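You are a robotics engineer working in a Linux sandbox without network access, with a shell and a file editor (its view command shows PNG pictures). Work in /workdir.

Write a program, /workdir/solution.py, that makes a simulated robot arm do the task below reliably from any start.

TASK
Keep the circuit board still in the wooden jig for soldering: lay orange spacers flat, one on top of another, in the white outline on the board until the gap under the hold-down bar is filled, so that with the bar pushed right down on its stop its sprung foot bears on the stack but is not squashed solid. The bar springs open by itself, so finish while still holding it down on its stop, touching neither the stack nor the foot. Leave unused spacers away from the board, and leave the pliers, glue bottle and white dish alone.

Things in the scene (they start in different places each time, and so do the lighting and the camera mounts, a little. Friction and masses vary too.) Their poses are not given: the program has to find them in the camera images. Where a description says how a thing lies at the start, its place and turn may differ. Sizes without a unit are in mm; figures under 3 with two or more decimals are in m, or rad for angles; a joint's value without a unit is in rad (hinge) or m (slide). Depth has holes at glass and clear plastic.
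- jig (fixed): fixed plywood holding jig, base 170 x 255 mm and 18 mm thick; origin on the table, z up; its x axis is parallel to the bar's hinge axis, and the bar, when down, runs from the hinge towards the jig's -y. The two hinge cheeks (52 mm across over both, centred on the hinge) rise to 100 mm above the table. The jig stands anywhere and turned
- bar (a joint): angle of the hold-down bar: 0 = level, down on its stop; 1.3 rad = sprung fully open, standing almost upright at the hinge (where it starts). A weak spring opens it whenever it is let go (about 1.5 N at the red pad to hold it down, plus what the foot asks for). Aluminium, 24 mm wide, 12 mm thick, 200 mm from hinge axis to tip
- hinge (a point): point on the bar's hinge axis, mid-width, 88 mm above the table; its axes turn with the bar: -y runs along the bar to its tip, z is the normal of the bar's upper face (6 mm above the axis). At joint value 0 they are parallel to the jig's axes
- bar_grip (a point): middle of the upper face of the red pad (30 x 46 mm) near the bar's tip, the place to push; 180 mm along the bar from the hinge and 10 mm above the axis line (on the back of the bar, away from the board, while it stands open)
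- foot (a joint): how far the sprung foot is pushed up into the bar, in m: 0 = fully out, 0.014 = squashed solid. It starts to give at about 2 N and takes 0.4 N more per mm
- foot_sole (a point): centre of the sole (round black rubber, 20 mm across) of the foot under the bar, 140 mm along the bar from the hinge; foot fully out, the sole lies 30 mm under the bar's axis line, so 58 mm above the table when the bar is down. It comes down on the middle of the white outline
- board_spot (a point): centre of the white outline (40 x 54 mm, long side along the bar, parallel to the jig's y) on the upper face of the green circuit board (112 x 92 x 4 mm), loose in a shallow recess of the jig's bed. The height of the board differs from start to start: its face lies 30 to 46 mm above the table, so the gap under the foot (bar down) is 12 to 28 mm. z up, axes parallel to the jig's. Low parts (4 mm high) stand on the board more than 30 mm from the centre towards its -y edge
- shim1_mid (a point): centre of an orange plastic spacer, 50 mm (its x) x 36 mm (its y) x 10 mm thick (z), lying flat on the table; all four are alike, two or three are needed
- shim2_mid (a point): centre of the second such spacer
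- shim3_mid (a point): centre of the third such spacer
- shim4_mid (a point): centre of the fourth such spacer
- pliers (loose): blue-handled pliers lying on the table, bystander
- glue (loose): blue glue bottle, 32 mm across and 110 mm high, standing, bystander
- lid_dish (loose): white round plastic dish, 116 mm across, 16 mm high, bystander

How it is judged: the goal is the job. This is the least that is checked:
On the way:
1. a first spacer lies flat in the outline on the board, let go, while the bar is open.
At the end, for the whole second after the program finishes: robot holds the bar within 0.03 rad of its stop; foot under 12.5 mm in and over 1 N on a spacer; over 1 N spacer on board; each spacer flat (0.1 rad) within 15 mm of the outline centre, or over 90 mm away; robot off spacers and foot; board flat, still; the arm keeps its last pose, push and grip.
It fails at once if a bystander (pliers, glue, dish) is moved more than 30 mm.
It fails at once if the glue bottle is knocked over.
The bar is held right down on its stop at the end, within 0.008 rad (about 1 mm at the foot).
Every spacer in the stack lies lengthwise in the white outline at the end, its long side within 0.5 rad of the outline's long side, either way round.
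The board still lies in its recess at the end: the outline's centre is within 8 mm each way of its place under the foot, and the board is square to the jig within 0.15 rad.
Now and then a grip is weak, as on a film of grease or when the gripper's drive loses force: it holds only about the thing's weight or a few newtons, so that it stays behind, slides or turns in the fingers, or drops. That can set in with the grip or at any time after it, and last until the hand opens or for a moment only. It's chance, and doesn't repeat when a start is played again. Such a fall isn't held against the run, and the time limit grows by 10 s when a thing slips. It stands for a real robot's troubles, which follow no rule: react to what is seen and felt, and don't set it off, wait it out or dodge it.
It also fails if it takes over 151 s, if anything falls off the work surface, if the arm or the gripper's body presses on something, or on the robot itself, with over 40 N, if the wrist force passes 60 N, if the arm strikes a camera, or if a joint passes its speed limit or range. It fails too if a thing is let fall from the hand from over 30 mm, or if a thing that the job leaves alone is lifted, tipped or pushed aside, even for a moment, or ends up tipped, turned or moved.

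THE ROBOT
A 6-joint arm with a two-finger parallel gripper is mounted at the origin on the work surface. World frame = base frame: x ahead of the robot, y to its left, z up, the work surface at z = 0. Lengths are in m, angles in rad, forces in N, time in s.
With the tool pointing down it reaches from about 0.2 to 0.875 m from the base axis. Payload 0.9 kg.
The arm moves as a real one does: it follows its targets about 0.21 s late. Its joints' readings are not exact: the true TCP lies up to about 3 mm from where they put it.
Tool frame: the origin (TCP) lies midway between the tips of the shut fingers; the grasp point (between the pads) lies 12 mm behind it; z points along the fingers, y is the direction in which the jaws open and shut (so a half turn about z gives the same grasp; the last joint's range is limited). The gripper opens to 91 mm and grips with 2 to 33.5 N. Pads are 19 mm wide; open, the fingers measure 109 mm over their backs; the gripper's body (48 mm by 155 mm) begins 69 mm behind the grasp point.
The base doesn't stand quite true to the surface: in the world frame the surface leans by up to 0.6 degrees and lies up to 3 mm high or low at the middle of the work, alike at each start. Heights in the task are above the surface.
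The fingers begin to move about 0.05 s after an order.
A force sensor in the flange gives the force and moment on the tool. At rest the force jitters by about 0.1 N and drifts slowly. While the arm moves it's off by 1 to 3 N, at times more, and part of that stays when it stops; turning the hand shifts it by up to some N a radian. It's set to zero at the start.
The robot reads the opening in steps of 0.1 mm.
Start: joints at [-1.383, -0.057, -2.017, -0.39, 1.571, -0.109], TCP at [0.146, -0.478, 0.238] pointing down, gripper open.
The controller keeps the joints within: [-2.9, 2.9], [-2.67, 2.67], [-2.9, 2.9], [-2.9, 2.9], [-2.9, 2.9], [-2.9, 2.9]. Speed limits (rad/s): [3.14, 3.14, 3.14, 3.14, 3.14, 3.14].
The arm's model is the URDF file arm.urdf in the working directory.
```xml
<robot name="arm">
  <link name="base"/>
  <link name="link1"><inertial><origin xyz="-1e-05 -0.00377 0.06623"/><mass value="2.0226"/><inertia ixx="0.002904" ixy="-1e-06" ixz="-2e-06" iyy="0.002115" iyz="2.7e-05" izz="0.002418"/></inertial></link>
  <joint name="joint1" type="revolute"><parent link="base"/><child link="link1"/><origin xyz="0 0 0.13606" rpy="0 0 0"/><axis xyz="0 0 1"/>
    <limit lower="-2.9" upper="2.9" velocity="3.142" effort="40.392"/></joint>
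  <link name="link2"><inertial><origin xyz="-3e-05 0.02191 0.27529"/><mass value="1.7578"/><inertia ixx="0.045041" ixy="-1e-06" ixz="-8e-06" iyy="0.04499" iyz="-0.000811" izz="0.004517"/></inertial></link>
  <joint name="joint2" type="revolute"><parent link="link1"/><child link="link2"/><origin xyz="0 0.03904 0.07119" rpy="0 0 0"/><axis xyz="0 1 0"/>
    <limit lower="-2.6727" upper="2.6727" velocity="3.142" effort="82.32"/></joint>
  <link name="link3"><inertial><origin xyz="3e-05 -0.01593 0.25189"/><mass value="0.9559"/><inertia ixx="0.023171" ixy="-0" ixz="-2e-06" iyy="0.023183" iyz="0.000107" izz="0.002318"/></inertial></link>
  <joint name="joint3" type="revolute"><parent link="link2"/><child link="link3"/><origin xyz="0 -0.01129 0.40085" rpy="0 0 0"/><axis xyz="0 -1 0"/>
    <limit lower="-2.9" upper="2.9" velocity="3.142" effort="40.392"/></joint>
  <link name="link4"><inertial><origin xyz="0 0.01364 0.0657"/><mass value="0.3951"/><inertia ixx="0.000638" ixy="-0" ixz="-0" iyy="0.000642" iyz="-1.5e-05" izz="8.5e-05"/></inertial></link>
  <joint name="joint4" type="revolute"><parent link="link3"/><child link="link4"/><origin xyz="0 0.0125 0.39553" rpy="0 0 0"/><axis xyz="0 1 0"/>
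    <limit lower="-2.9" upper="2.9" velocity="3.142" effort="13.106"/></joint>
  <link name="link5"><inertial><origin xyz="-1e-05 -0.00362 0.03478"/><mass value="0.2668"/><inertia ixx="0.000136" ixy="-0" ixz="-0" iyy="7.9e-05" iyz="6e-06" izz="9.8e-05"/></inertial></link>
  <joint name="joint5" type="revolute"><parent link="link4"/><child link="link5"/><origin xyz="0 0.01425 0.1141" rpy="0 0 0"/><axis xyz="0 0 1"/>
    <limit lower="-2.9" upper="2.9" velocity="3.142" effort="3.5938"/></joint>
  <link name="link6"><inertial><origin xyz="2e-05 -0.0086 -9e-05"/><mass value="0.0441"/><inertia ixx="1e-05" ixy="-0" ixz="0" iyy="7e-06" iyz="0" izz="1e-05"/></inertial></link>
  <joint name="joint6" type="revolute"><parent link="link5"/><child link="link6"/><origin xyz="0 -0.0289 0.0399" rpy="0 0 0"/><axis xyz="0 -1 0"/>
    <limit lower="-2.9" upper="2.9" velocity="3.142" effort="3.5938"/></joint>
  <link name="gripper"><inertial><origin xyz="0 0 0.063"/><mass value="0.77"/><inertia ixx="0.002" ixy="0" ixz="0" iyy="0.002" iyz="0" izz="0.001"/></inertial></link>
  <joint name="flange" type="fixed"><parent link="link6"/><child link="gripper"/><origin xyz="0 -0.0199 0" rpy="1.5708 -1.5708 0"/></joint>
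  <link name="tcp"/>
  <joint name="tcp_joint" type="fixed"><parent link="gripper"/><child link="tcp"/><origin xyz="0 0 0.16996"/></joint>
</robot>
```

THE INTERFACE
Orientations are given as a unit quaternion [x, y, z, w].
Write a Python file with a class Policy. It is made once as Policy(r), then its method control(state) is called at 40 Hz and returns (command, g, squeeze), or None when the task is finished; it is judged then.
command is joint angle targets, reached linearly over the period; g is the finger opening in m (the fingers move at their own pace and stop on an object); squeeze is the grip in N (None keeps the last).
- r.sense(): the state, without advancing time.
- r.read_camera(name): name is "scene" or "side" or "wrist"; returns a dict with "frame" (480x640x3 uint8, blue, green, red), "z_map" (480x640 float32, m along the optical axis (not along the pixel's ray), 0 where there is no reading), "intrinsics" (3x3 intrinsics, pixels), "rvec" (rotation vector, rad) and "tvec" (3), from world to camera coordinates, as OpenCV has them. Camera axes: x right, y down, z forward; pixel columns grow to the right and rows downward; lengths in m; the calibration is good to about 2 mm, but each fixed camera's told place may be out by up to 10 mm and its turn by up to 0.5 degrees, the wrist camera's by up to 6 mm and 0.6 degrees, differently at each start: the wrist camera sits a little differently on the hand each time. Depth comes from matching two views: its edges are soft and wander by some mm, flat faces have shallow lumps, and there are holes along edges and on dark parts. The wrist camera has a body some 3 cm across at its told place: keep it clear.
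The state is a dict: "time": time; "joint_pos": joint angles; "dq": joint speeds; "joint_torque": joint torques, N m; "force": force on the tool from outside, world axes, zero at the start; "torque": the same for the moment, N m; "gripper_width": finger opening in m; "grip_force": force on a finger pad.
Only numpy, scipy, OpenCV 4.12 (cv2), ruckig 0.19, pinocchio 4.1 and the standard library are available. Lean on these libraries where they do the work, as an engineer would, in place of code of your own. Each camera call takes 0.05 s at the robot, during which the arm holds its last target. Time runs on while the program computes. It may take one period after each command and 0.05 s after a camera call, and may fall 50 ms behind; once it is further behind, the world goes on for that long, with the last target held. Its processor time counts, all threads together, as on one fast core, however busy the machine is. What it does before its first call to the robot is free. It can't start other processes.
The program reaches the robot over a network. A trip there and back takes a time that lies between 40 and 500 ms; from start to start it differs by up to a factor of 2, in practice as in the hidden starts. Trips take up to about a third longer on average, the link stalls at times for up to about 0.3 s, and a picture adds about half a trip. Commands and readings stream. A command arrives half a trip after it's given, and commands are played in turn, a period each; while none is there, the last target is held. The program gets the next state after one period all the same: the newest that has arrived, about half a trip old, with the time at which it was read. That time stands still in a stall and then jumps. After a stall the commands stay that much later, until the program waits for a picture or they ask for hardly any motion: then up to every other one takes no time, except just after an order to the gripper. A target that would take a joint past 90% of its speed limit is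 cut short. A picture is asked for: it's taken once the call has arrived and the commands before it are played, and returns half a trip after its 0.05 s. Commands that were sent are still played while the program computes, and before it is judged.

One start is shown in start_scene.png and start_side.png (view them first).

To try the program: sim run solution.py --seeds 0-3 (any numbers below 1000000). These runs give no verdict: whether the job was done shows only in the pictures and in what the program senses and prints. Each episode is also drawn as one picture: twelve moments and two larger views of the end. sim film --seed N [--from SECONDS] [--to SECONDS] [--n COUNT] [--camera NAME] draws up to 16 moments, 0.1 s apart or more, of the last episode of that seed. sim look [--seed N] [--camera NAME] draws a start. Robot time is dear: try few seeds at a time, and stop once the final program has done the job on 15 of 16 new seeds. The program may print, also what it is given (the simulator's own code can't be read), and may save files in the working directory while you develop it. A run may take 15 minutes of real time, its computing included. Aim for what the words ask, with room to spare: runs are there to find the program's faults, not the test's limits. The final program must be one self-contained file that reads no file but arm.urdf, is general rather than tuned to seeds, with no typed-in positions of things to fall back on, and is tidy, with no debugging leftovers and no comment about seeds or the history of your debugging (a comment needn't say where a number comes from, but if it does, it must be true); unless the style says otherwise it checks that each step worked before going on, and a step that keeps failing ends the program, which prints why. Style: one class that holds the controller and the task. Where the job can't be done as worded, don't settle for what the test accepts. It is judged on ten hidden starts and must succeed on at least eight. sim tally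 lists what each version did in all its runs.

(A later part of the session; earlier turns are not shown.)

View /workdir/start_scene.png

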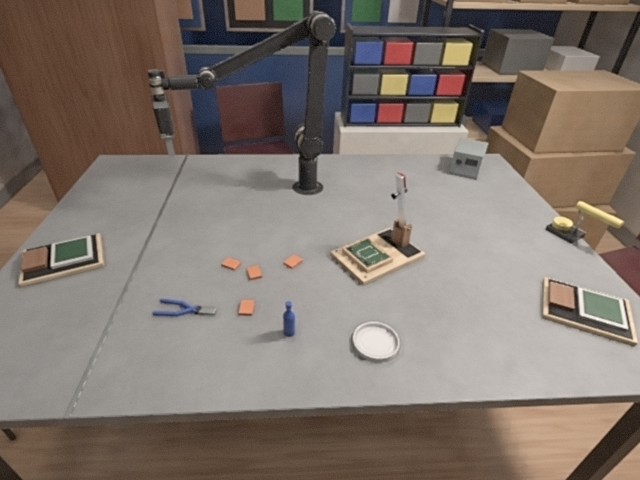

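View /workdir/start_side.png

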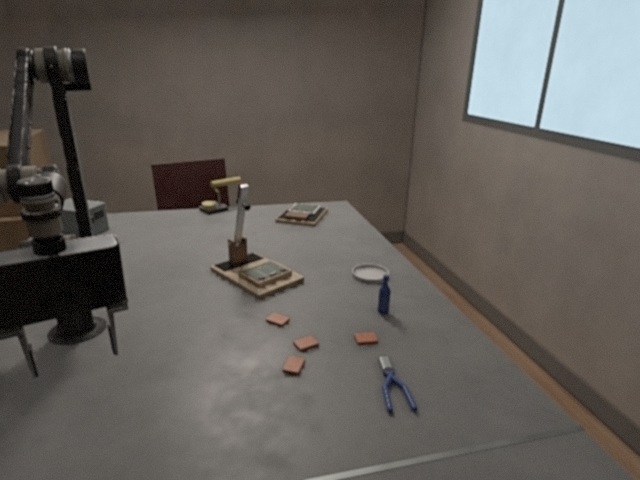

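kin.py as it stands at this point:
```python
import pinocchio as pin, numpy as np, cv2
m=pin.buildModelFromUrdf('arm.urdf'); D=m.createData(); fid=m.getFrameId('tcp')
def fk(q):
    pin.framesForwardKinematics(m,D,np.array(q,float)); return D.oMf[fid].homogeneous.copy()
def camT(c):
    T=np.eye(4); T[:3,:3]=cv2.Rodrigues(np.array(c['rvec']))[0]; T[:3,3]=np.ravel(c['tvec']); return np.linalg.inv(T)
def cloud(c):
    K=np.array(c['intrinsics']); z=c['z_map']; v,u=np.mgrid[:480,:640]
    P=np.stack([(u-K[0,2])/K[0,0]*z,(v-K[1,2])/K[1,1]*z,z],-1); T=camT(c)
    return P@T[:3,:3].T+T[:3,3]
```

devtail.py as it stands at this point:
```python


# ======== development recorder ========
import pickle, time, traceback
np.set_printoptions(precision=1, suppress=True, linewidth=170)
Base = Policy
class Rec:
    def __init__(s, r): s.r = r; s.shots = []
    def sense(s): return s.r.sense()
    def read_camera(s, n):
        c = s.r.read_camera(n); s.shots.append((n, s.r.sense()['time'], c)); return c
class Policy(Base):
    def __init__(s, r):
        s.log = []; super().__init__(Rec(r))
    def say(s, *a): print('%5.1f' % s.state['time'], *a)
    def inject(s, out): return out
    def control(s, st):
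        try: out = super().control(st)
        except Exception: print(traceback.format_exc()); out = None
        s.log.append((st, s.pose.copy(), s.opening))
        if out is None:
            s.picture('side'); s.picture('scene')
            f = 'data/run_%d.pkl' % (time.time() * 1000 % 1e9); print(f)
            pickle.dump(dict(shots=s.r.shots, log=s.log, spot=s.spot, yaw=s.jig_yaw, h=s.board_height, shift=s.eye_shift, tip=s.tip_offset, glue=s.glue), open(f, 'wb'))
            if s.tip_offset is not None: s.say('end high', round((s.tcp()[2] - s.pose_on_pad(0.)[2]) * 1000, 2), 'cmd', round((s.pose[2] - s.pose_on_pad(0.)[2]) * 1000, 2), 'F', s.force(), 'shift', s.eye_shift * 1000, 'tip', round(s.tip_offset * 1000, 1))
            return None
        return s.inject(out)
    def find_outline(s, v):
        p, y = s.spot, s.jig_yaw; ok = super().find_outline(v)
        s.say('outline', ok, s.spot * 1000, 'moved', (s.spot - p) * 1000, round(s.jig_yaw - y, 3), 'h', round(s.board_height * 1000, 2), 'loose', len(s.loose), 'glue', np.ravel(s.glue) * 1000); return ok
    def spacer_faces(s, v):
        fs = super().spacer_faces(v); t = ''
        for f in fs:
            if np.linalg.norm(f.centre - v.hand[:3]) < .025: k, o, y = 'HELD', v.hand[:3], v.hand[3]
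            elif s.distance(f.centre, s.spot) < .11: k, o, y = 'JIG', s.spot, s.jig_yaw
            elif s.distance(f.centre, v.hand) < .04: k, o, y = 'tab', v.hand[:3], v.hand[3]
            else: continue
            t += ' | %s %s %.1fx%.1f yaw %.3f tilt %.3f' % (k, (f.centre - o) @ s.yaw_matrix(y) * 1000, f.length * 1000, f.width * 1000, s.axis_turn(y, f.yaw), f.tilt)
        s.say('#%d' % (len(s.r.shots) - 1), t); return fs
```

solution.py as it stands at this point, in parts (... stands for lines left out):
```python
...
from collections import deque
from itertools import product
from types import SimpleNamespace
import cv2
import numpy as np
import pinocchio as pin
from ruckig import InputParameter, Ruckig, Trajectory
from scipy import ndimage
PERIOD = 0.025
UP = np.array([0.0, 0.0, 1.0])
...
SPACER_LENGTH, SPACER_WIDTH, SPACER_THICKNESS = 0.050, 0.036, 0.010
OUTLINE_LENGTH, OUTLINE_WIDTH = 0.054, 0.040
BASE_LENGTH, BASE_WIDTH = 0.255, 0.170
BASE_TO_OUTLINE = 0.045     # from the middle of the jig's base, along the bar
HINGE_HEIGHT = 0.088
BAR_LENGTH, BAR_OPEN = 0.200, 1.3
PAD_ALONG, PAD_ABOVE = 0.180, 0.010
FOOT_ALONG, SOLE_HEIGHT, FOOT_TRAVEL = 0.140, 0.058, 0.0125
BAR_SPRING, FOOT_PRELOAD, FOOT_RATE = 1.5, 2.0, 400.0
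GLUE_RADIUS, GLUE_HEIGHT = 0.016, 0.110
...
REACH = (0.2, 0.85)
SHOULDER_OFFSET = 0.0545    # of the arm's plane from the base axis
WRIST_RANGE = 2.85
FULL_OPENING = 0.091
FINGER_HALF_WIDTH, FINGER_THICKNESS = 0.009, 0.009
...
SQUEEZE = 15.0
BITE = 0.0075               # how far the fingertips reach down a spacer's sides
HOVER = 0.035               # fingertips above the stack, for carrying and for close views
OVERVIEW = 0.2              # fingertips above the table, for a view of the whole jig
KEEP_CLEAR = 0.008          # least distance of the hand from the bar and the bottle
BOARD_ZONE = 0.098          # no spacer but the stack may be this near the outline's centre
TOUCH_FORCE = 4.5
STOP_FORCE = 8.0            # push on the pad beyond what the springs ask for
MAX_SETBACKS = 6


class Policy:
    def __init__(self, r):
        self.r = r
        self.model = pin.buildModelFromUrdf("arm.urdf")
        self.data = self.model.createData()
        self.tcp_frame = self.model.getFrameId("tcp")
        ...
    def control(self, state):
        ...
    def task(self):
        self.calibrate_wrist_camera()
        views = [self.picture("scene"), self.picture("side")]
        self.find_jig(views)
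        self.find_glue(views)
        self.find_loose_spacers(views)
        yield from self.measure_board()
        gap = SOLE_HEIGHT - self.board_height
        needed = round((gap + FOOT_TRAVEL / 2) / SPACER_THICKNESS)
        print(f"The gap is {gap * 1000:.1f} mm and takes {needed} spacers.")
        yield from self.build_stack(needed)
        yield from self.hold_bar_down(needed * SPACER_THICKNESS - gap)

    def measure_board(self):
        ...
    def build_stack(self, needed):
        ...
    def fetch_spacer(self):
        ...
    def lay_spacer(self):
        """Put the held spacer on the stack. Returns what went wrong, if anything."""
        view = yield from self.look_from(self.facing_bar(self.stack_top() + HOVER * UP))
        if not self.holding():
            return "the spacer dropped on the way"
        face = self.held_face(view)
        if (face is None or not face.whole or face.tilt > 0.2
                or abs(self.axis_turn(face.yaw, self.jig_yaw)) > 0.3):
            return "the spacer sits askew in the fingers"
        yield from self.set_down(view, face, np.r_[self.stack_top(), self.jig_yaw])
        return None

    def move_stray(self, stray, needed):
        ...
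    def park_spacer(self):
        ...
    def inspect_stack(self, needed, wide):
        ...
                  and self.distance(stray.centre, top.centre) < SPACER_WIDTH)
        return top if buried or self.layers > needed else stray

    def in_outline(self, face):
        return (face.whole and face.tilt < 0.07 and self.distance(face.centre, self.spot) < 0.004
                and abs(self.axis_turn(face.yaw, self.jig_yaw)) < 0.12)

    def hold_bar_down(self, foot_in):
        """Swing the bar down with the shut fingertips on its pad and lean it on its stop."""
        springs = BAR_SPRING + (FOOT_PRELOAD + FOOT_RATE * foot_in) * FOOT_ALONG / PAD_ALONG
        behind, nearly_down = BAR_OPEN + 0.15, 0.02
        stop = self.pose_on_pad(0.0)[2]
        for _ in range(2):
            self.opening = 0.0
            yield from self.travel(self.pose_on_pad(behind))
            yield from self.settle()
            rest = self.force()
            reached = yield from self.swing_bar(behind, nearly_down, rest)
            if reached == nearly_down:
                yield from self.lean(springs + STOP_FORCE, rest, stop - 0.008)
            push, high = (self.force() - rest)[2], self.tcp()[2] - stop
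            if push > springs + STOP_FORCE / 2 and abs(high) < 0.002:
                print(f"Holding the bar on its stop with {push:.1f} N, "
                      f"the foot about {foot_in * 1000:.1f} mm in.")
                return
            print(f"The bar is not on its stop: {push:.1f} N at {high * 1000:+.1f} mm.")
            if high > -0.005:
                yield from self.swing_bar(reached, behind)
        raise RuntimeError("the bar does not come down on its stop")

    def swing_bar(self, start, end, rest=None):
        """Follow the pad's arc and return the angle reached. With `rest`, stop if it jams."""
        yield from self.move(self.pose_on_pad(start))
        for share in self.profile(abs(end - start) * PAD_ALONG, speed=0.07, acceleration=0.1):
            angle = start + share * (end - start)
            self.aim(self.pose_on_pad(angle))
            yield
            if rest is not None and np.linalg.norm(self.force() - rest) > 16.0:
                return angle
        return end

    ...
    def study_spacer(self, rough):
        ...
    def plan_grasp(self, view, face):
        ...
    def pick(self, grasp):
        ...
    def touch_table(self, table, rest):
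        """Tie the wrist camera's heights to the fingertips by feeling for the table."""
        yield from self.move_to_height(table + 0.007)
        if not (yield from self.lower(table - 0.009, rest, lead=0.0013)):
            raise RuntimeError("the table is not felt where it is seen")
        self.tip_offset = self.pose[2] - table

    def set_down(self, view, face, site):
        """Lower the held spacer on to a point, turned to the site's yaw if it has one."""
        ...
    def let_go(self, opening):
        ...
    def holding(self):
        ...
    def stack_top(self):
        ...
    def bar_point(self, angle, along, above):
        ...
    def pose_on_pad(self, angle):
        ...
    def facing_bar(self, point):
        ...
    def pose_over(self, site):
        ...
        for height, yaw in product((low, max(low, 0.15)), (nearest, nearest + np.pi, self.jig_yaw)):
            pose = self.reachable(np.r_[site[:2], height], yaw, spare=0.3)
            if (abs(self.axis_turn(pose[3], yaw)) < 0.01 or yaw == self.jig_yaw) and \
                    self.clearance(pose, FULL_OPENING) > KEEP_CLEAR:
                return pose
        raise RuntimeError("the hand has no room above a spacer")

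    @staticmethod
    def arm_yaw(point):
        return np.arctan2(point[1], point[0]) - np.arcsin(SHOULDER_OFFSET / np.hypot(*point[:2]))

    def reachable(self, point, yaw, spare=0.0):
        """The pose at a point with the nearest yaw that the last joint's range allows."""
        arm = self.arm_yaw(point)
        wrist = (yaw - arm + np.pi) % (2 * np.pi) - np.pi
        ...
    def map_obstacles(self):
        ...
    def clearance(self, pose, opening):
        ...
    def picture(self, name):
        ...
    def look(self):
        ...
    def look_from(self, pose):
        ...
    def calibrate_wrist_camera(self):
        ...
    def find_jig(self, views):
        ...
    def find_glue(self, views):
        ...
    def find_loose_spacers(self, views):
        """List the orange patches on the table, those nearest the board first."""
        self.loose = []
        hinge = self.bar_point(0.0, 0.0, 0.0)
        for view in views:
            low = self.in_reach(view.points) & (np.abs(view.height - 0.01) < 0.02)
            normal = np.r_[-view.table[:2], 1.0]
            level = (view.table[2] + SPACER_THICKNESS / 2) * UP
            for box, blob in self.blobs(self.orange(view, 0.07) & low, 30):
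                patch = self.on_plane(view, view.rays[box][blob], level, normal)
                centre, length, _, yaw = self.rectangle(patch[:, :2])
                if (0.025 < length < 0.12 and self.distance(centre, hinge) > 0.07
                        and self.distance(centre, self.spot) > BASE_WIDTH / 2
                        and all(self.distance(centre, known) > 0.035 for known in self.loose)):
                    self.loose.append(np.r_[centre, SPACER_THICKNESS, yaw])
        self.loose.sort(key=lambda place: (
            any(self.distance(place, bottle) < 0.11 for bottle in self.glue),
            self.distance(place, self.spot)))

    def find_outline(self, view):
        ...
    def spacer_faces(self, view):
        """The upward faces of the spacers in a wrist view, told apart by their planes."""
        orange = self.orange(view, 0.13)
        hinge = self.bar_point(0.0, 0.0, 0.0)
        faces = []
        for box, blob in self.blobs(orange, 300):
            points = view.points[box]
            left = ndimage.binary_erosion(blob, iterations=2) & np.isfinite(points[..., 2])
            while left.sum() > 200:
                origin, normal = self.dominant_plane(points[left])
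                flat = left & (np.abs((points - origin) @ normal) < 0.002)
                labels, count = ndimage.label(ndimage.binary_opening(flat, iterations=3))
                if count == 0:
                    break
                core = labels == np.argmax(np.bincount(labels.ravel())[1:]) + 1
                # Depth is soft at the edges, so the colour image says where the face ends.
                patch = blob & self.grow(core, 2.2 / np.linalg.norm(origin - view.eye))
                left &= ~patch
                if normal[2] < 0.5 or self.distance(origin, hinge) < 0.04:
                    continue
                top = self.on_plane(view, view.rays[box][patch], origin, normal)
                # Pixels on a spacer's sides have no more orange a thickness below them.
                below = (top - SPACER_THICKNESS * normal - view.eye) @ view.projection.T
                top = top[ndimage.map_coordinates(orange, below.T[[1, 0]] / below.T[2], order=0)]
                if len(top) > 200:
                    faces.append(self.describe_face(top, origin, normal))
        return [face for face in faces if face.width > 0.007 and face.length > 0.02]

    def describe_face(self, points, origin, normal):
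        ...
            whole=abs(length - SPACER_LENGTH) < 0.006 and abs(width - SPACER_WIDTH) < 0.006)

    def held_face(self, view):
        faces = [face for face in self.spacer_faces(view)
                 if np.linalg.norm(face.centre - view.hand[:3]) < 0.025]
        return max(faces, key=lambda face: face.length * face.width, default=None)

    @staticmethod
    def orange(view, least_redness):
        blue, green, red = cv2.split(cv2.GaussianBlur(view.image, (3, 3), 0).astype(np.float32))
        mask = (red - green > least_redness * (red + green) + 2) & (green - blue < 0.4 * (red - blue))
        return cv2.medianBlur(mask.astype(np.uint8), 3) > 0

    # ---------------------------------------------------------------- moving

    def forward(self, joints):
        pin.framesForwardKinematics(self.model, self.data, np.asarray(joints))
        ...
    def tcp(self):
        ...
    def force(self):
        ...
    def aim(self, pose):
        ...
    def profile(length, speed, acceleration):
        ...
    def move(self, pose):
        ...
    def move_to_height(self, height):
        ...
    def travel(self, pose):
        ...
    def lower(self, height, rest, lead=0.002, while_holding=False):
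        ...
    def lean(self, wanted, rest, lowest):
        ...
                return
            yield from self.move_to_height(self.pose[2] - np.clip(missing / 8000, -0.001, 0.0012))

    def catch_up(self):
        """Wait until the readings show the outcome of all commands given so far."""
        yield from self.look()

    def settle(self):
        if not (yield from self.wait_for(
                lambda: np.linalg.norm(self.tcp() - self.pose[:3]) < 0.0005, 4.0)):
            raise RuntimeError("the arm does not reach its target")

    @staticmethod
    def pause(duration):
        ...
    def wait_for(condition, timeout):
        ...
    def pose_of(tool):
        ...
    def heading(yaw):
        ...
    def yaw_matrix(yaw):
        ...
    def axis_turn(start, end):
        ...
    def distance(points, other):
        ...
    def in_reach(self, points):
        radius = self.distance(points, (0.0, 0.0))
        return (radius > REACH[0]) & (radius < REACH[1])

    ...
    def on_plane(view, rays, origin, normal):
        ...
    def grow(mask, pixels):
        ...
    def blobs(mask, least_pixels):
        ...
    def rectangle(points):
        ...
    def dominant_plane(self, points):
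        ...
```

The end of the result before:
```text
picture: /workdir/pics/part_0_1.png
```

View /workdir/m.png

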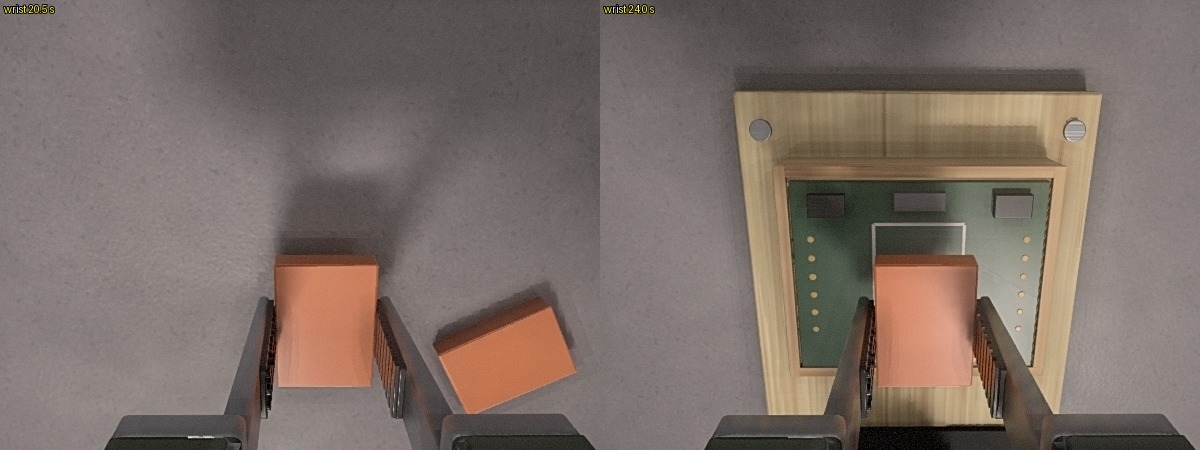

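```bash
cd /workdir; cat > ed.py <<'E'
def rep(f,*pairs):
    s=open(f).read()
    for a,b in pairs:
        assert s.count(a)==1,(s.count(a),a)
        s=s.replace(a,b)
    open(f,'w').write(s)
E
python3 - <<'E'
from ed import rep
rep('solution.py',
("""                flat = left & (np.abs((points - origin) @ normal) < 0.002)
""","""                rise = (points - origin) @ normal
                flat = left & (np.abs(rise) < 0.002)
"""),
("""                top = self.on_plane(view, view.rays[box][patch], origin, normal)
""","""                # The pads mirror a held spacer, but darkly and above its plane.
                red = view.image[box][..., 2]
                patch &= ~(rise > 0.003) & (red > 0.55 * np.median(red[core]))
                patch = ndimage.binary_opening(patch, iterations=2)
                top = self.on_plane(view, view.rays[box][patch], origin, normal)
"""),
("self.orange(view, 0.13)","self.orange(view)"),("self.orange(view, 0.07)","self.orange(view)"),
("""    def orange(view, least_redness):
        blue, green, red = cv2.split(cv2.GaussianBlur(view.image, (3, 3), 0).astype(np.float32))
        mask = (red - green > least_redness * (red + green) + 2) & (green - blue < 0.4 * (red - blue))
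""","""    def orange(view):
        \"\"\"Pixels of the spacers' hue, even if pale with glare, taking the table as grey.\"\"\"
        grey = np.median(view.image[::5, ::5][np.abs(view.height[::5, ::5]) < 0.003], axis=0)
        image = cv2.GaussianBlur(view.image, (3, 3), 0) * np.float32(grey.mean() / grey)
        blue, green, red = cv2.split(image)
        mask = (red > 1.15 * green + 4) & (green - blue < 0.4 * (red - blue))
"""),
("return (radius > REACH[0]) & (radius < REACH[1])","return (points[..., 0] > 0.0) & (radius > REACH[0]) & (radius < REACH[1])"),
("""        self.tip_offset = self.pose[2] - table
""","""        self.tip_offset = self.pose[2] - table
        yield from self.move_to_height(self.pose[2] + SPACER_THICKNESS - BITE)
        yield from self.settle()
"""))
rep('devtail.py',("        s.log.append(","        if st['time'] > LIMIT: out = None\n        s.log.append("),("Base = Policy","Base = Policy; LIMIT = 147; MAX_SETBACKS = 1"))
E
cat solution.py devtail.py > dev.py; time sim run dev.py --seeds 1
```

```text
seed 1: stopped at 100.77 s: the program stopped with an error, or used up its computing time (100.77 s, 0.18 s of it while the program computed)
  peaks (forces smoothed over 0.04 s; joint_speed as a share of its limit): {'wrist_N': 12.3, 'joint_speed': 0.41}
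  printed:
    Traceback (most recent call last):
      File "/workdir/dev.py", line 818, in control
        pickle.dump(dict(shots=s.r.shots, log=s.log, spot=s.spot, yaw=s.jig_yaw, h=s.board_height, shift=s.eye_shift, tip=s.tip_offset, glue=s.glue), open(f, 'wb'))
        ~~~~~~~~~~~^^^^^^^^^^^^^^^^^^^^^^^^^^^^^^^^^^^^^^^^^^^^^^^^^^^^^^^^^^^^^^^^^^^^^^^^^^^^^^^^^^^^^^^^^^^^^^^^^^^^^^^^^^^^^^^^^^^^^^^^^^^^^^^^^^^^^^^^^^^^^^^^^
    OSError: [Errno 27] File too large
      6.2 outline True [433.7 202.7  43.6] moved [ 10.8 -11.9   1.5] 0.02 h 43.26 loose 4 glue [805.3 -44.1 803.3 -48. ]
      8.6 outline True [433.3 202.4  43.5] moved [-0.4 -0.3 -0. ] 0.01 h 43.15 loose 4 glue [805.3 -44.1 803.3 -48. ]
    The gap is 14.8 mm and takes 2 spacers.
     11.3 #5  | tab [ -2.7  -3.  -67.1] 50.8x37.4 yaw -0.063 tilt 0.006
     21.7 #6  | HELD [ 0.8 -0.4  8.2] 50.1x37.4 yaw -0.003 tilt 0.003
     25.0 #7  | HELD [ 0.4 -0.3  8.3] 48.3x36.5 yaw 0.001 tilt 0.003
     31.8 #8  | JIG [-0.   0.2 10. ] 49.1x36.0 yaw -0.000 tilt 0.009
     34.6 #9  | tab [  2.4  -2.9 -77.6] 50.6x37.0 yaw 0.120 tilt 0.005
     39.1 #10  | HELD [ 0.6 -0.1  8.4] 50.5x37.4 yaw 0.014 tilt 0.007
     42.5 #11  | HELD [3.3 0.3 8.4] 54.7x36.3 yaw 0.028 tilt 0.008 | JIG [18.3  0.5 10.2] 36.4x11.9 yaw 1.567 tilt 0.036
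     49.5 #12  | JIG [-2.3 -0.5 20. ] 49.5x36.1 yaw -0.014 tilt 0.006
    The bar is not on its stop: 11.4 N at -2.3 mm.
    The bar is not on its stop: 11.2 N at -2.2 mm.
    Giving up: the bar does not come down on its stop.
    data/run_217114495.pkl
seed 1 drawn, picture: /workdir/pics/film_6_1.png
1 run

real	2m24.618s
user	0m0.026s
sys	0m0.014s
```

```bash
cd /workdir; ls -la data; rm data/run_*; python3 - <<'E'
from ed import rep
rep('solution.py',
("""        view = yield from self.look_from(self.facing_bar(self.stack_top() + HOVER * UP))
""","""        # On the line from the stack to the camera, the held spacer hides the stack's orange.
        sight = self.mount.translation * (1.0, -1.0, -1.0)
        above = self.yaw_matrix(self.jig_yaw) @ sight / sight[2] * (HOVER + BITE) - BITE * UP
        view = yield from self.look_from(self.facing_bar(self.stack_top() + above))
"""),("for _ in range(2):\n            self.opening = 0.0","for _ in range(BAR_TRIES):\n            self.opening = 0.0"),("MAX_SETBACKS = 6\n","MAX_SETBACKS = 6\nBAR_TRIES = 2\n"))
rep('devtail.py',("pickle.dump(dict(shots=s.r.shots,","for i, x in enumerate(s.r.shots): pickle.dump(x, open(f + '.%d' % i, 'wb'))\n            pickle.dump(dict(n=len(s.r.shots),"),("MAX_SETBACKS = 1","MAX_SETBACKS = 2; BAR_TRIES = 1"))
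E
cat solution.py devtail.py > dev.py; sim run dev.py --seeds 2
cat > bar.py <<'E'
from kin import *
import pickle,glob,sys,os
np.set_printoptions(precision=2,suppress=True,linewidth=160)
f=sys.argv[1] if len(sys.argv)>1 else max(glob.glob('data/run_*.pkl'),key=os.path.getmtime)
d=pickle.load(open(f,'rb')); stop=d['spot'][2]-d['h']+.098+d['tip']; u=np.array([np.cos(d['yaw']),np.sin(d['yaw']),0]); v=np.cross([0,0,1],u)
L=[l for l in d['log'] if l[2]==0]
for st,p,g in L[120::6]:
    t=fk(st['joint_pos'])[:3,3]; F=st['force']
    print('%.2f cmd %.2f meas %.2f along %.1f'%(st['time'],(p[2]-stop)*1e3,(t[2]-stop)*1e3,(t-d['spot'])@u*1e3),np.array([F@u,F@v,F[2]]))
S=[pickle.load(open(f+'.%d'%i,'rb')) for i in range(d['n'])]
for n,t,c in S:
    if n!='wrist' or t<L[0][0]['time']+1: continue
    P=cloud(c); m=(abs(P[...,2])<.01)&(c['z_map']>0)
    for th in (.004,.002,.002):
        pl=np.linalg.lstsq(np.c_[P[m][:,:2],np.ones(m.sum())],P[m][:,2])[0]; r=P[...,2]-P[...,:2]@pl[:2]-pl[2]; m=abs(r)<th
    b,g,R=cv2.split(c['frame'].astype('f4')); red=cv2.erode(((R>1.5*g)&(r>.085)&(r<.11)).astype('u1'),np.ones((11,11)))>0
    print(t,red.sum(),np.percentile(r[red],[25,50,75])*1e3-98); w=c
hm=cv2.applyColorMap((np.clip((r-.085)/.025,0,1)*255).astype('u1'),cv2.COLORMAP_JET)
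cv2.imwrite('m.png',np.vstack([np.hstack([w['frame'],hm]),np.hstack([S[-1][2]['frame'],S[-2][2]['frame']])]))
E
python3 bar.py
```

View /workdir/m.png

```text
total 123072
drwxr-xr-x 2 agent agent     4096 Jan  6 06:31 .
drwxr-xr-x 4 agent agent     4096 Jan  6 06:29 ..
-rw-r--r-- 1 agent agent 26221438 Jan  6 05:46 ex_1799214394500.pkl
-rw-r--r-- 1 agent agent 26229022 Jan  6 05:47 ex_1799214435327.pkl
-rw-r--r-- 1 agent agent 67108864 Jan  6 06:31 run_217114495.pkl
-rw-r--r-- 1 agent agent  6452871 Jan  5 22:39 start_1799188755042.pkl
seed 2: ran (96.47 s, 0.33 s of it while the program computed)
  peaks (forces smoothed over 0.04 s; joint_speed as a share of its limit): {'wrist_N': 14.63, 'joint_speed': 0.58}
  printed:
      6.2 outline True [497.7 129.7  32.4] moved [ 1.3 -9.6 -0.8] 0.0 h 32.88 loose 4 glue [753.8 -80.  755.2 -84.5]
      8.6 outline True [498.3 130.   32.4] moved [ 0.6  0.4 -0. ] 0.0 h 32.93 loose 4 glue [753.8 -80.  755.2 -84.5]
    The gap is 25.1 mm and takes 3 spacers.
     11.2 #5  | tab [  5.7  -9.8 -57.9] 50.1x36.9 yaw 0.032 tilt 0.005
     20.7 #6  | HELD [ 0.3 -0.5  6.7] 50.0x37.0 yaw -0.009 tilt 0.009
     23.7 #7  | HELD [ 0.4 -0.5  6.7] 49.2x35.6 yaw -0.007 tilt 0.007
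     31.1 #8  | JIG [-0.3 -0.1  9.9] 48.1x35.9 yaw -0.003 tilt 0.004
     34.1 #9  | tab [ -2.4 -10.5 -67.1] 50.3x37.3 yaw 0.132 tilt 0.011
     38.7 #10  | HELD [ 0.5 -0.2  7. ] 49.8x36.7 yaw 0.001 tilt 0.009
     42.4 #11  | HELD [ 0.8 -0.4  7. ] 49.9x35.8 yaw -0.016 tilt 0.009
     49.5 #12  | JIG [ 0.9  0.2 20.1] 52.2x36.0 yaw 0.015 tilt 0.002
     52.3 #13  | tab [  9.3   3.8 -77. ] 50.7x37.0 yaw -0.101 tilt 0.004
     56.9 #14  | HELD [-0.3 -0.5  6.9] 49.7x36.8 yaw 0.001 tilt 0.004
     60.4 #15  | HELD [-0.4 -0.3  7. ] 49.3x36.0 yaw -0.023 tilt 0.004
     67.4 #16  | JIG [ 2.   0.1 30. ] 53.0x35.9 yaw 0.023 tilt 0.002
    The bar is not on its stop: 11.1 N at -2.5 mm.
    Giving up: the bar does not come down on its stop.
    data/run_217251235.pkl
     93.4 end high 175.69 cmd 178.83 F [-0.7 -0.7 -0.2] shift [ 5.  -1.2  0. ] tip 0.5
seed 2 drawn, picture: /workdir/pics/film_7_2.png
1 run
70.41 cmd 178.83 meas 193.33 along -135.7 [ 0.73 -0.62  0.83]
70.53 cmd 178.83 meas 183.86 along -135.2 [ 0.5  -0.08  0.02]
70.72 cmd 178.83 meas 180.02 along -134.6 [ 0.91 -0.25  0.33]
70.88 cmd 178.83 meas 179.31 along -135.5 [ 0.93 -0.14  0.86]
71.00 cmd 178.83 meas 179.08 along -135.9 [1.31 0.08 0.57]
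71.12 cmd 178.80 meas 178.97 along -136.1 [ 1.02 -0.08  0.12]
71.27 cmd 178.60 meas 178.88 along -136.2 [ 0.77 -0.06  0.23]
71.47 cmd 178.12 meas 178.84 along -136.2 [ 0.7  -0.35  0.2 ]
71.60 cmd 177.18 meas 178.77 along -136.2 [ 0.9  -0.37  0.23]
71.75 cmd 175.51 meas 177.90 along -135.9 [ 0.42 -0.04  0.88]
71.84 cmd 173.02 meas 177.25 along -134.9 [ 0.92 -0.27  0.22]
72.08 cmd 169.90 meas 177.52 along -129.6 [0.24 0.44 0.32]
72.20 cmd 166.17 meas 177.06 along -122.8 [ 1.04 -0.37  1.36]
72.38 cmd 161.84 meas 175.69 along -112.1 [-0.44  0.44  1.85]
72.53 cmd 156.92 meas 174.17 along -104.9 [-0.43 -0.21  0.02]
72.65 cmd 151.43 meas 172.19 along -98.3 [-0.16  0.29  0.17]
72.81 cmd 145.40 meas 168.69 along -87.4 [ 1.08 -1.52  0.55]
72.98 cmd 138.84 meas 163.91 along -75.1 [ 0.59 -0.06  0.22]
73.06 cmd 131.77 meas 161.62 along -70.0 [ 0.35 -0.78  0.55]
73.20 cmd 124.21 meas 156.96 along -60.5 [ 0.7  -1.02  1.32]
73.42 cmd 116.21 meas 148.58 along -46.2 [-0.39 -0.26  1.44]
73.55 cmd 107.77 meas 143.41 along -38.6 [ 0.04 -0.08  1.07]
73.62 cmd 98.93 meas 140.15 along -34.1 [-0.37 -0.21  0.15]
73.88 cmd 89.72 meas 128.35 along -20.1 [ 1.04 -0.33  1.32]
74.02 cmd 80.17 meas 121.07 along -12.7 [0.16 0.57 1.42]
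74.16 cmd 70.32 meas 113.75 along -5.7 [-0.36  1.12 -0.25]
74.32 cmd 60.19 meas 105.20 along 1.6 [-0.92 -0.48  0.46]
74.46 cmd 49.83 meas 96.43 along 7.8 [ 1.  -0.5  1.6]
74.61 cmd 39.26 meas 86.74 along 14.0 [-0.14 -0.61  0.98]
74.74 cmd 28.57 meas 77.99 along 18.9 [ 0.92 -0.65  0.3 ]
74.85 cmd 19.05 meas 70.80 along 22.5 [-1.17 -0.19  0.74]
74.97 cmd 11.79 meas 62.95 along 26.0 [ 0.23 -0.71  1.26]
75.21 cmd 6.86 meas 46.32 along 32.0 [0.67 1.32 1.15]
75.37 cmd 4.27 meas 35.16 along 35.2 [ 0.67 -0.75  0.65]
75.52 cmd 3.78 meas 25.03 along 37.4 [ 1.06 -0.25  0.88]
75.67 cmd 3.78 meas 16.57 along 38.7 [0.91 0.51 1.34]
75.82 cmd 3.78 meas 10.27 along 39.4 [1.85 0.02 0.73]
75.98 cmd 3.78 meas 6.24 along 39.7 [ 2.85 -1.12  3.29]
76.69 cmd 3.76 meas 3.88 along 39.9 [ 2.31 -1.04  3.61]
76.92 cmd 2.58 meas 3.85 along 39.9 [ 2.24 -0.89  3.7 ]
77.08 cmd 2.58 meas 3.84 along 39.9 [ 2.35 -0.8   3.52]
77.21 cmd 2.58 meas 3.84 along 39.9 [ 2.39 -0.74  3.47]
77.38 cmd 2.58 meas 3.74 along 39.9 [ 2.65 -0.69  3.78]
78.06 cmd 2.43 meas 2.63 along 40.0 [3.17 0.01 3.9 ]
78.16 cmd 1.42 meas 2.62 along 40.0 [ 3.34 -0.11  4.26]
78.38 cmd 1.42 meas 2.62 along 40.0 [3.54 0.01 4.1 ]
78.45 cmd 1.42 meas 2.62 along 40.0 [ 3.47 -0.03  4.09]
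78.60 cmd 1.42 meas 2.49 along 40.0 [3.84 0.08 4.1 ]
79.38 cmd 0.99 meas 1.44 along 40.0 [3.88 0.11 4.31]
79.57 cmd 0.27 meas 1.46 along 39.8 [ 3.57 -0.02  4.29]
79.72 cmd 0.27 meas 1.46 along 39.8 [ 3.57 -0.09  4.03]
79.87 cmd 0.27 meas 1.40 along 39.8 [3.83 0.   4.24]
80.62 cmd 0.27 meas 0.33 along 39.8 [4.12 0.03 4.71]
80.78 cmd -0.47 meas 0.32 along 39.8 [ 4.28 -0.14  4.42]
80.89 cmd -0.83 meas 0.32 along 39.8 [4.14 0.1  4.35]
80.95 cmd -0.83 meas 0.32 along 39.8 [4.37 0.06 4.37]
81.21 cmd -0.83 meas 0.26 along 39.8 [4.5  0.31 4.52]
81.98 cmd -0.83 meas -0.55 along 39.9 [ 5.23 -0.72  5.76]
82.10 cmd -1.72 meas -0.55 along 39.9 [ 5.21 -0.56  5.74]
82.23 cmd -1.77 meas -0.55 along 39.9 [ 5.41 -0.35  5.92]
82.43 cmd -1.77 meas -0.55 along 39.9 [ 5.35 -0.72  5.78]
82.58 cmd -1.77 meas -0.65 along 39.9 [ 5.33 -0.69  6.  ]
83.38 cmd -1.77 meas -1.19 along 39.9 [ 6.02 -2.34  7.57]
83.50 cmd -2.50 meas -1.18 along 39.9 [ 5.91 -2.07  7.68]
83.62 cmd -2.50 meas -1.18 along 39.9 [ 5.99 -2.29  7.66]
83.75 cmd -2.50 meas -1.18 along 39.9 [ 6.07 -2.15  7.7 ]
83.91 cmd -2.50 meas -1.18 along 39.9 [ 6.18 -2.36  7.84]
84.80 cmd -2.64 meas -1.67 along 39.9 [ 6.65 -3.25  9.22]
84.89 cmd -3.02 meas -1.66 along 39.9 [ 6.75 -3.32  9.2 ]
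85.11 cmd -3.02 meas -1.67 along 39.9 [ 6.47 -3.15  9.21]
85.26 cmd -3.02 meas -1.67 along 39.9 [ 6.66 -3.44  9.29]
86.05 cmd -3.02 meas -2.02 along 39.9 [ 7.13 -4.32 10.33]
86.19 cmd -3.39 meas -2.02 along 39.9 [ 7.22 -4.29 10.4 ]
86.28 cmd -3.40 meas -2.02 along 39.9 [ 7.03 -4.18 10.34]
86.43 cmd -3.40 meas -2.01 along 39.9 [ 6.98 -3.9  10.38]
86.65 cmd -3.40 meas -2.10 along 39.9 [ 7.4  -4.32 10.51]
87.41 cmd -3.42 meas -2.27 along 39.9 [ 7.24 -4.85 11.05]
87.53 cmd -3.69 meas -2.28 along 39.9 [ 7.18 -4.68 11.1 ]
87.65 cmd -3.69 meas -2.27 along 39.9 [ 7.36 -4.55 11.26]
87.82 cmd -3.69 meas -2.28 along 39.9 [ 7.27 -4.7  11.17]
88.58 cmd -3.69 meas -2.47 along 39.9 [ 7.25 -4.9  11.9 ]
88.72 cmd -2.51 meas -2.47 along 39.9 [ 7.04 -4.96 11.97]
88.81 cmd 3.34 meas -2.47 along 39.9 [ 7.26 -5.11 11.83]
89.04 cmd 3.84 meas -2.47 along 39.9 [ 7.09 -4.97 12.02]
89.15 cmd 5.23 meas -2.47 along 39.9 [ 7.03 -5.28 12.01]
89.34 cmd 8.96 meas -0.82 along 39.9 [4.21 0.48 6.39]
89.47 cmd 15.03 meas 0.95 along 39.3 [2.27 2.07 3.23]
89.62 cmd 23.41 meas 2.38 along 39.1 [2.22 1.91 3.51]
89.78 cmd 33.75 meas 4.34 along 39.0 [2.   1.7  3.16]
89.92 cmd 44.41 meas 7.25 along 38.6 [0.94 0.65 1.2 ]
90.03 cmd 54.89 meas 9.87 along 38.3 [ 0.17 -0.11  1.57]
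90.12 cmd 65.14 meas 14.01 along 37.8 [0.85 0.05 0.04]
90.33 cmd 75.14 meas 27.73 along 35.1 [ 1.3  -1.89  0.23]
90.51 cmd 84.85 meas 40.19 along 32.0 [ 0.46 -0.29  0.15]
90.62 cmd 94.24 meas 47.85 along 29.6 [ 0.56 -0.51  0.46]
90.84 cmd 103.27 meas 63.35 along 24.6 [-0.31 -1.11  0.81]
90.99 cmd 111.92 meas 73.01 along 20.6 [ 0.47  0.37 -0.56]
91.12 cmd 120.15 meas 81.51 along 16.3 [ 0.4   0.88 -0.18]
91.29 cmd 127.94 meas 91.98 along 10.1 [ 0.88 -1.33 -0.47]
91.42 cmd 135.26 meas 100.10 along 4.7 [ 1.54 -0.95 -0.58]
91.57 cmd 142.09 meas 108.41 along -1.6 [ 0.93 -0.3  -0.22]
91.70 cmd 148.40 meas 115.90 along -8.0 [ 1.43 -0.81 -0.05]
91.86 cmd 154.17 meas 124.38 along -16.0 [-0.14 -0.13 -0.14]
91.98 cmd 159.38 meas 131.32 along -22.6 [ 0.65 -1.2   0.56]
92.13 cmd 164.01 meas 138.24 along -30.5 [ 1.38 -0.03 -0.18]
92.34 cmd 168.06 meas 146.68 along -42.4 [ 0.7   0.09 -0.14]
92.49 cmd 171.50 meas 152.34 along -51.7 [ 0.74 -0.94 -1.16]
92.63 cmd 174.32 meas 157.30 along -60.8 [-0.08  0.15  0.01]
92.76 cmd 176.43 meas 161.04 along -68.4 [ 0.5   0.34 -0.71]
92.93 cmd 177.71 meas 165.58 along -79.0 [ 0.26  0.49 -0.15]
93.06 cmd 178.40 meas 168.66 along -87.3 [0.86 0.27 0.11]
93.20 cmd 178.72 meas 171.75 along -97.2 [ 0.75 -1.91  0.7 ]
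93.32 cmd 178.82 meas 173.89 along -105.4 [ 0.59 -0.41  0.37]
76.65 1363 [3.78 4.16 4.57]
77.9417 1455 [2.44 2.84 3.26]
79.2417 1174 [1.11 1.57 2.06]
80.6 2004 [-0.04  0.36  0.79]
81.9333 1885 [-0.95 -0.55 -0.12]
83.2917 1962 [-1.59 -1.19 -0.77]
84.675 1853 [-2.08 -1.64 -1.16]
86.025 1959 [-2.44 -2.03 -1.55]
87.3083 2144 [-2.63 -2.19 -1.69]
88.5583 2079 [-2.91 -2.45 -1.99]
```

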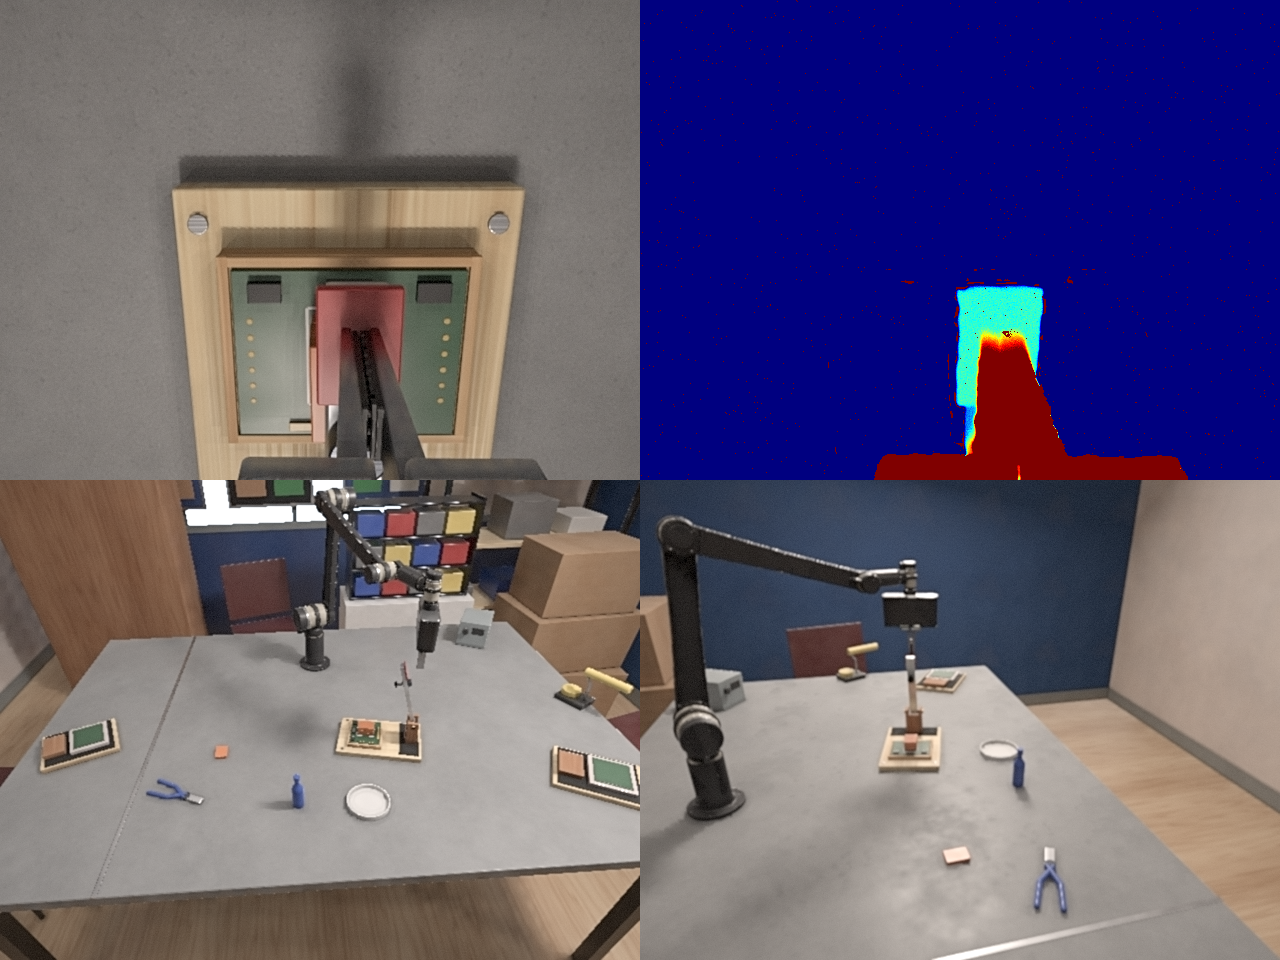

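```bash
cd /workdir; python3 - <<'E'
from ed import rep
s=open('solution.py').read()
a=s.index("    def hold_bar_down"); b=s.index("    def swing_bar")
s=s[:a]+'''    def hold_bar_down(self):
        """Swing the bar down with the shut fingertips on its pad and seat it on its stop."""
        behind, nearly_down = BAR_OPEN + 0.15, 0.01
        self.opening = 0.0
        for _ in range(BAR_TRIES):
            yield from self.travel(self.pose_on_pad(behind))
            yield from self.settle()
            rest = self.force()
            reached = yield from self.swing_bar(behind, nearly_down, rest)
            if reached == nearly_down and (yield from self.seat_bar(rest)):
                return
            print(f"Setback at {self.state['time']:.0f} s: the bar is not on its stop.")
            view = yield from self.look()
            if self.pad_rise(view, reached) is not None:
                yield from self.swing_bar(reached, behind)
        raise RuntimeError("the bar does not come down on its stop")

    def seat_bar(self, rest):
        """Press until the bar is seen to bear on its stop. Returns whether it does.

        The stop gives under a hard push, so the bar's angle sets the push, not the force.
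        """
        for _ in range(8):
            view = yield from self.look()
            rise, push = self.pad_rise(view, 0.0), (self.force() - rest)[2]
            if rise is None or push > JAM_FORCE:
                return False
            if abs(rise + SEAT_DEPTH) < 0.00025:
                print(f"Holding the bar at {rise / BAR_LENGTH:+.4f} rad with {push:.1f} N.")
                return True
            yield from self.move_to_height(self.pose[2] - np.clip(1.2 * (rise + SEAT_DEPTH),
                                                                  -0.002, 0.002))
        return False

'''+s[b:]
a=s.index("    def lean("); b=s.index("    def settle")
s=s[:a]+s[b:]
open('solution.py','w').write(s)
rep('solution.py',
("STOP_FORCE = 8.0            # push on the pad beyond what the springs ask for\n","JAM_FORCE = 18.0\nSEAT_DEPTH = 0.0005         # how far the bar's tip is pressed beyond first meeting the stop\n"),
("> 16.0","> JAM_FORCE"),
("self.hold_bar_down(needed * SPACER_THICKNESS - gap)","self.hold_bar_down()"),
("        needed = round((gap + FOOT_TRAVEL / 2) / SPACER_THICKNESS)\n","        # The count that brings the foot nearest to the middle of its travel.\n        needed = round((gap - SEAT_DEPTH * FOOT_ALONG / BAR_LENGTH + FOOT_TRAVEL / 2)\n                       / SPACER_THICKNESS)\n"),
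("""    @staticmethod
    def orange(""","""    def pad_rise(self, view, angle):
        \"\"\"How far above its place at a bar angle the pad's free end is seen, or None.\"\"\"
        end = self.bar_point(angle, PAD_ALONG + FINGER_HALF_WIDTH + 0.007, PAD_ABOVE)
        rises = (view.height[self.distance(view.points, end) < 0.008]
                 - (end[2] - self.spot[2] + self.board_height))
        rises = rises[np.abs(rises) < 0.012]
        return float(np.median(rises)) if len(rises) > 500 else None

    @staticmethod
    def orange("""),
("""                # Pixels on a spacer's sides have no more orange a thickness below them.
                below = (top - SPACER_THICKNESS * normal - view.eye) @ view.projection.T
""","""                # Unlike the top, the sides have no orange a whole spacer or stack below them.
                stacked = self.distance(origin, self.spot) < 0.01 and origin[2] < view.hand[2]
                depth = origin[2] - self.spot[2] if stacked else SPACER_THICKNESS
                below = (top - depth * normal - view.eye) @ view.projection.T
"""))
E
cat solution.py devtail.py > dev.py; time sim run dev.py --seeds 3-6
```

```text
seed 3: ran (114.93 s, 0.28 s of it while the program computed)
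  peaks (forces smoothed over 0.04 s; joint_speed as a share of its limit): {'wrist_N': 13.35, 'joint_speed': 0.58}
  printed:
      6.9 outline True [575.6  41.2  39.9] moved [ 8.5 -1.8  1.2] -0.01 h 37.69 loose 4 glue [776.4 -59.6 777.1 -61.1]
      9.5 outline True [575.1  41.2  40. ] moved [-0.5  0.   0.1] 0.0 h 37.65 loose 4 glue [776.4 -59.6 777.1 -61.1]
    The gap is 20.4 mm and takes 3 spacers.
     12.8 #5  | tab [ -1.8   0.  -62.9] 50.0x36.8 yaw 0.002 tilt 0.005
    Gripping again at 26 s: the spacer stayed behind.
     27.9 #7  | tab [ -1.1   2.7 -63.1] 50.3x36.7 yaw -0.002 tilt 0.002
     32.7 #8  | HELD [0.2 0.3 9.6] 49.7x36.4 yaw -0.005 tilt 0.001
     36.6 #9  | HELD [ 0.9 -0.1  9.5] 49.6x36.1 yaw -0.003 tilt 0.003
     45.1 #10  | JIG [-1.   0.3 10. ] 48.2x36.6 yaw -0.004 tilt 0.011
     47.9 #11  | tab [ -1.2  -1.8 -72.7] 49.9x36.6 yaw 0.042 tilt 0.004
     53.0 #12  | HELD [0.9 0.3 4.2] 49.5x36.2 yaw 0.000 tilt 0.006
    Gripping again at 59 s: the spacer slid in the fingers.
     61.6 #13  | tab [ -2.   -1.5 -72.8] 50.0x37.0 yaw 0.047 tilt 0.007
     66.7 #14  | HELD [0.6 0.2 9.7] 49.6x36.5 yaw -0.006 tilt 0.007
     70.1 #15  | HELD [0.6 0.1 9.7] 47.7x36.3 yaw -0.003 tilt 0.005
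     78.6 #16  | JIG [-1.1  0.2 19.9] 47.3x35.8 yaw -0.007 tilt 0.012
     81.5 #17  | tab [ -1.6  -1.9 -83.4] 50.0x37.2 yaw 0.020 tilt 0.007
     86.5 #18  | HELD [ 0.6 -0.   9.7] 50.2x36.8 yaw -0.001 tilt 0.007
     89.9 #19  | HELD [0.7 0.1 9.7] 48.8x36.3 yaw -0.005 tilt 0.007
     98.5 #20  | JIG [-0.2  0.4 30. ] 47.1x36.2 yaw -0.007 tilt 0.011
    Holding the bar at -0.0017 rad with 7.0 N.
    data/run_217438523.pkl
    111.4 end high -0.53 cmd -1.35 F [-3.4 -1.1  6.6] shift [ 0.2 -0.9  0. ] tip -1.9
seed 4: ran (68.44 s, 0.26 s of it while the program computed)
  peaks (forces smoothed over 0.04 s; joint_speed as a share of its limit): {'wrist_N': 9.45, 'joint_speed': 0.53}
  printed:
      6.7 outline True [629.9  31.   37.7] moved [14.6 -0.  -4.3] 0.01 h 43.02 loose 4 glue [ 813.5 -107.8]
      9.3 outline True [629.5  31.2  38. ] moved [-0.4  0.3  0.2] 0.0 h 42.89 loose 4 glue [ 813.5 -107.8]
    The gap is 15.1 mm and takes 2 spacers.
     12.0 #5  | tab [  2.7   2.6 -67.4] 50.2x36.9 yaw 0.038 tilt 0.004
     20.0 #6  | HELD [ 1.3 -0.4  2. ] 50.7x37.5 yaw 0.006 tilt 0.004
     23.2 #7  | HELD [ 1.4 -0.4  2. ] 50.2x36.5 yaw 0.008 tilt 0.006
     31.6 #8  | JIG [-0.6  0.1 10. ] 49.2x36.6 yaw -0.003 tilt 0.004
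     35.2 #9  | tab [ 10.1  -0.2 -78.8] 50.7x37.4 yaw 0.144 tilt 0.008
     40.2 #10  | HELD [ 0.7 -0.3  2.1] 50.2x36.8 yaw 0.005 tilt 0.003
     44.5 #11  | HELD [ 0.9 -0.4  2. ] 49.9x36.4 yaw -0.000 tilt 0.003
     52.5 #12  | JIG [-0.5  0.2 20. ] 49.3x36.0 yaw 0.001 tilt 0.004
    Holding the bar at -0.0020 rad with 7.4 N.
    data/run_217379065.pkl
     65.3 end high -1.07 cmd -1.77 F [-1.  -0.4  7.3] shift [-0.1 -0.5  0. ] tip 5.9
seed 5: ran (103.17 s, 0.26 s of it while the program computed)
  peaks (forces smoothed over 0.04 s; joint_speed as a share of its limit): {'wrist_N': 15.34, 'joint_speed': 0.58}
  printed:
      7.3 outline True [589.3 141.2  34.9] moved [ 1.2  6.6 -0.7] -0.02 h 36.38 loose 4 glue [ 780.6 -122.7  772.3 -118.4]
     10.0 outline True [589.3 141.2  34.6] moved [ 0.  -0.  -0.2] 0.0 h 36.41 loose 4 glue [ 780.6 -122.7  772.3 -118.4]
    The gap is 21.6 mm and takes 3 spacers.
     12.9 #5  | tab [ -4.9  -1.9 -62.3] 50.3x36.4 yaw -0.260 tilt 0.005
    Gripping again at 24 s: the spacer stayed behind.
     26.4 #7  | tab [ -5.5  -2.9 -62.5] 50.2x36.5 yaw -0.263 tilt 0.006
     31.6 #8  | HELD [-0.3 -0.7  1.4] 50.0x36.2 yaw 0.007 tilt 0.012
     35.0 #9  | HELD [-0.1 -0.5  1.4] 49.4x35.9 yaw 0.003 tilt 0.010
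     43.6 #10  | JIG [-0.2  0.2 10. ] 48.3x36.0 yaw -0.009 tilt 0.005
     47.1 #11  | tab [ -2.    3.4 -70.9] 50.4x37.0 yaw 0.029 tilt 0.005
     52.3 #12  | HELD [ 0.2 -0.7  5. ] 50.0x36.6 yaw 0.013 tilt 0.006
     56.4 #13  | HELD [ 0.4 -0.5  5.1] 49.4x36.0 yaw -0.007 tilt 0.006
     64.9 #14  | JIG [-0.3  0.1 20. ] 49.1x35.4 yaw -0.002 tilt 0.005
     68.5 #15  | tab [ -2.2   4.2 -81.5] 50.3x36.9 yaw -0.062 tilt 0.009
     73.6 #16  | HELD [ 0.2 -0.7  5. ] 50.0x36.6 yaw 0.013 tilt 0.006
     77.6 #17  | HELD [ 0.1 -0.7  5. ] 48.0x35.7 yaw -0.006 tilt 0.004
     86.4 #18  | JIG [ 0.2  0.2 29.9] 48.1x35.4 yaw -0.003 tilt 0.005
    Holding the bar at -0.0025 rad with 6.8 N.
    data/run_217423406.pkl
     99.5 end high -0.41 cmd -0.94 F [ 2.6 -4.6  6.7] shift [-3.7 -1.8  0. ] tip 2.3
seed 6: ran (72.63 s, 0.17 s of it while the program computed)
  peaks (forces smoothed over 0.04 s; joint_speed as a share of its limit): {'wrist_N': 11.91, 'joint_speed': 0.55}
  printed:
      6.4 outline True [542.6 225.8  44.9] moved [  6.9 -10.    5.1] 0.0 h 40.78 loose 4 glue [739.7 -82.6]
      8.8 outline True [542.6 225.8  44.9] moved [0. 0. 0.] 0.0 h 40.72 loose 4 glue [739.7 -82.6]
    The gap is 17.3 mm and takes 2 spacers.
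     11.2 #5  | tab [ -2.1  -7.  -65.9] 50.1x36.8 yaw 0.052 tilt 0.007
    Gripping again at 23 s: the spacer stayed behind.
     25.5 #7  | tab [ -3.1  -7.7 -66. ] 50.3x36.4 yaw 0.053 tilt 0.010
     29.8 #8  | HELD [ 0.3 -0.4 11.7] 50.2x36.4 yaw 0.025 tilt 0.007
     32.8 #9  | HELD [ 0.2 -0.4 11.6] 48.8x35.9 yaw 0.008 tilt 0.009
     40.0 #10  | JIG [-0.3  0.2 10. ] 48.3x36.1 yaw -0.005 tilt 0.006
     43.0 #11  | tab [ -6.7  -0.7 -76.1] 50.5x36.8 yaw -0.125 tilt 0.004
     47.5 #12  | HELD [ 0.8 -0.3 11.5] 50.0x36.2 yaw 0.006 tilt 0.001
     50.9 #13  | HELD [ 0.2 -0.2 11.5] 47.8x35.8 yaw -0.001 tilt 0.002
     57.9 #14  | JIG [-0.4  0.6 20. ] 47.8x35.8 yaw -0.003 tilt 0.003
    Holding the bar at -0.0023 rad with 4.9 N.
    data/run_217384589.pkl
     69.9 end high -0.55 cmd -0.84 F [-1.5  0.1  5.5] shift [ 0.5 -2.4  0. ] tip -3.9
seed 3 drawn, picture: /workdir/pics/film_11_3.png
seed 4 drawn, picture: /workdir/pics/film_11_4.png
seed 5 drawn, picture: /workdir/pics/film_11_5.png
seed 6 drawn, picture: /workdir/pics/film_11_6.png
4 run

real	2m32.628s
user	0m0.036s
sys	0m0.012s
```

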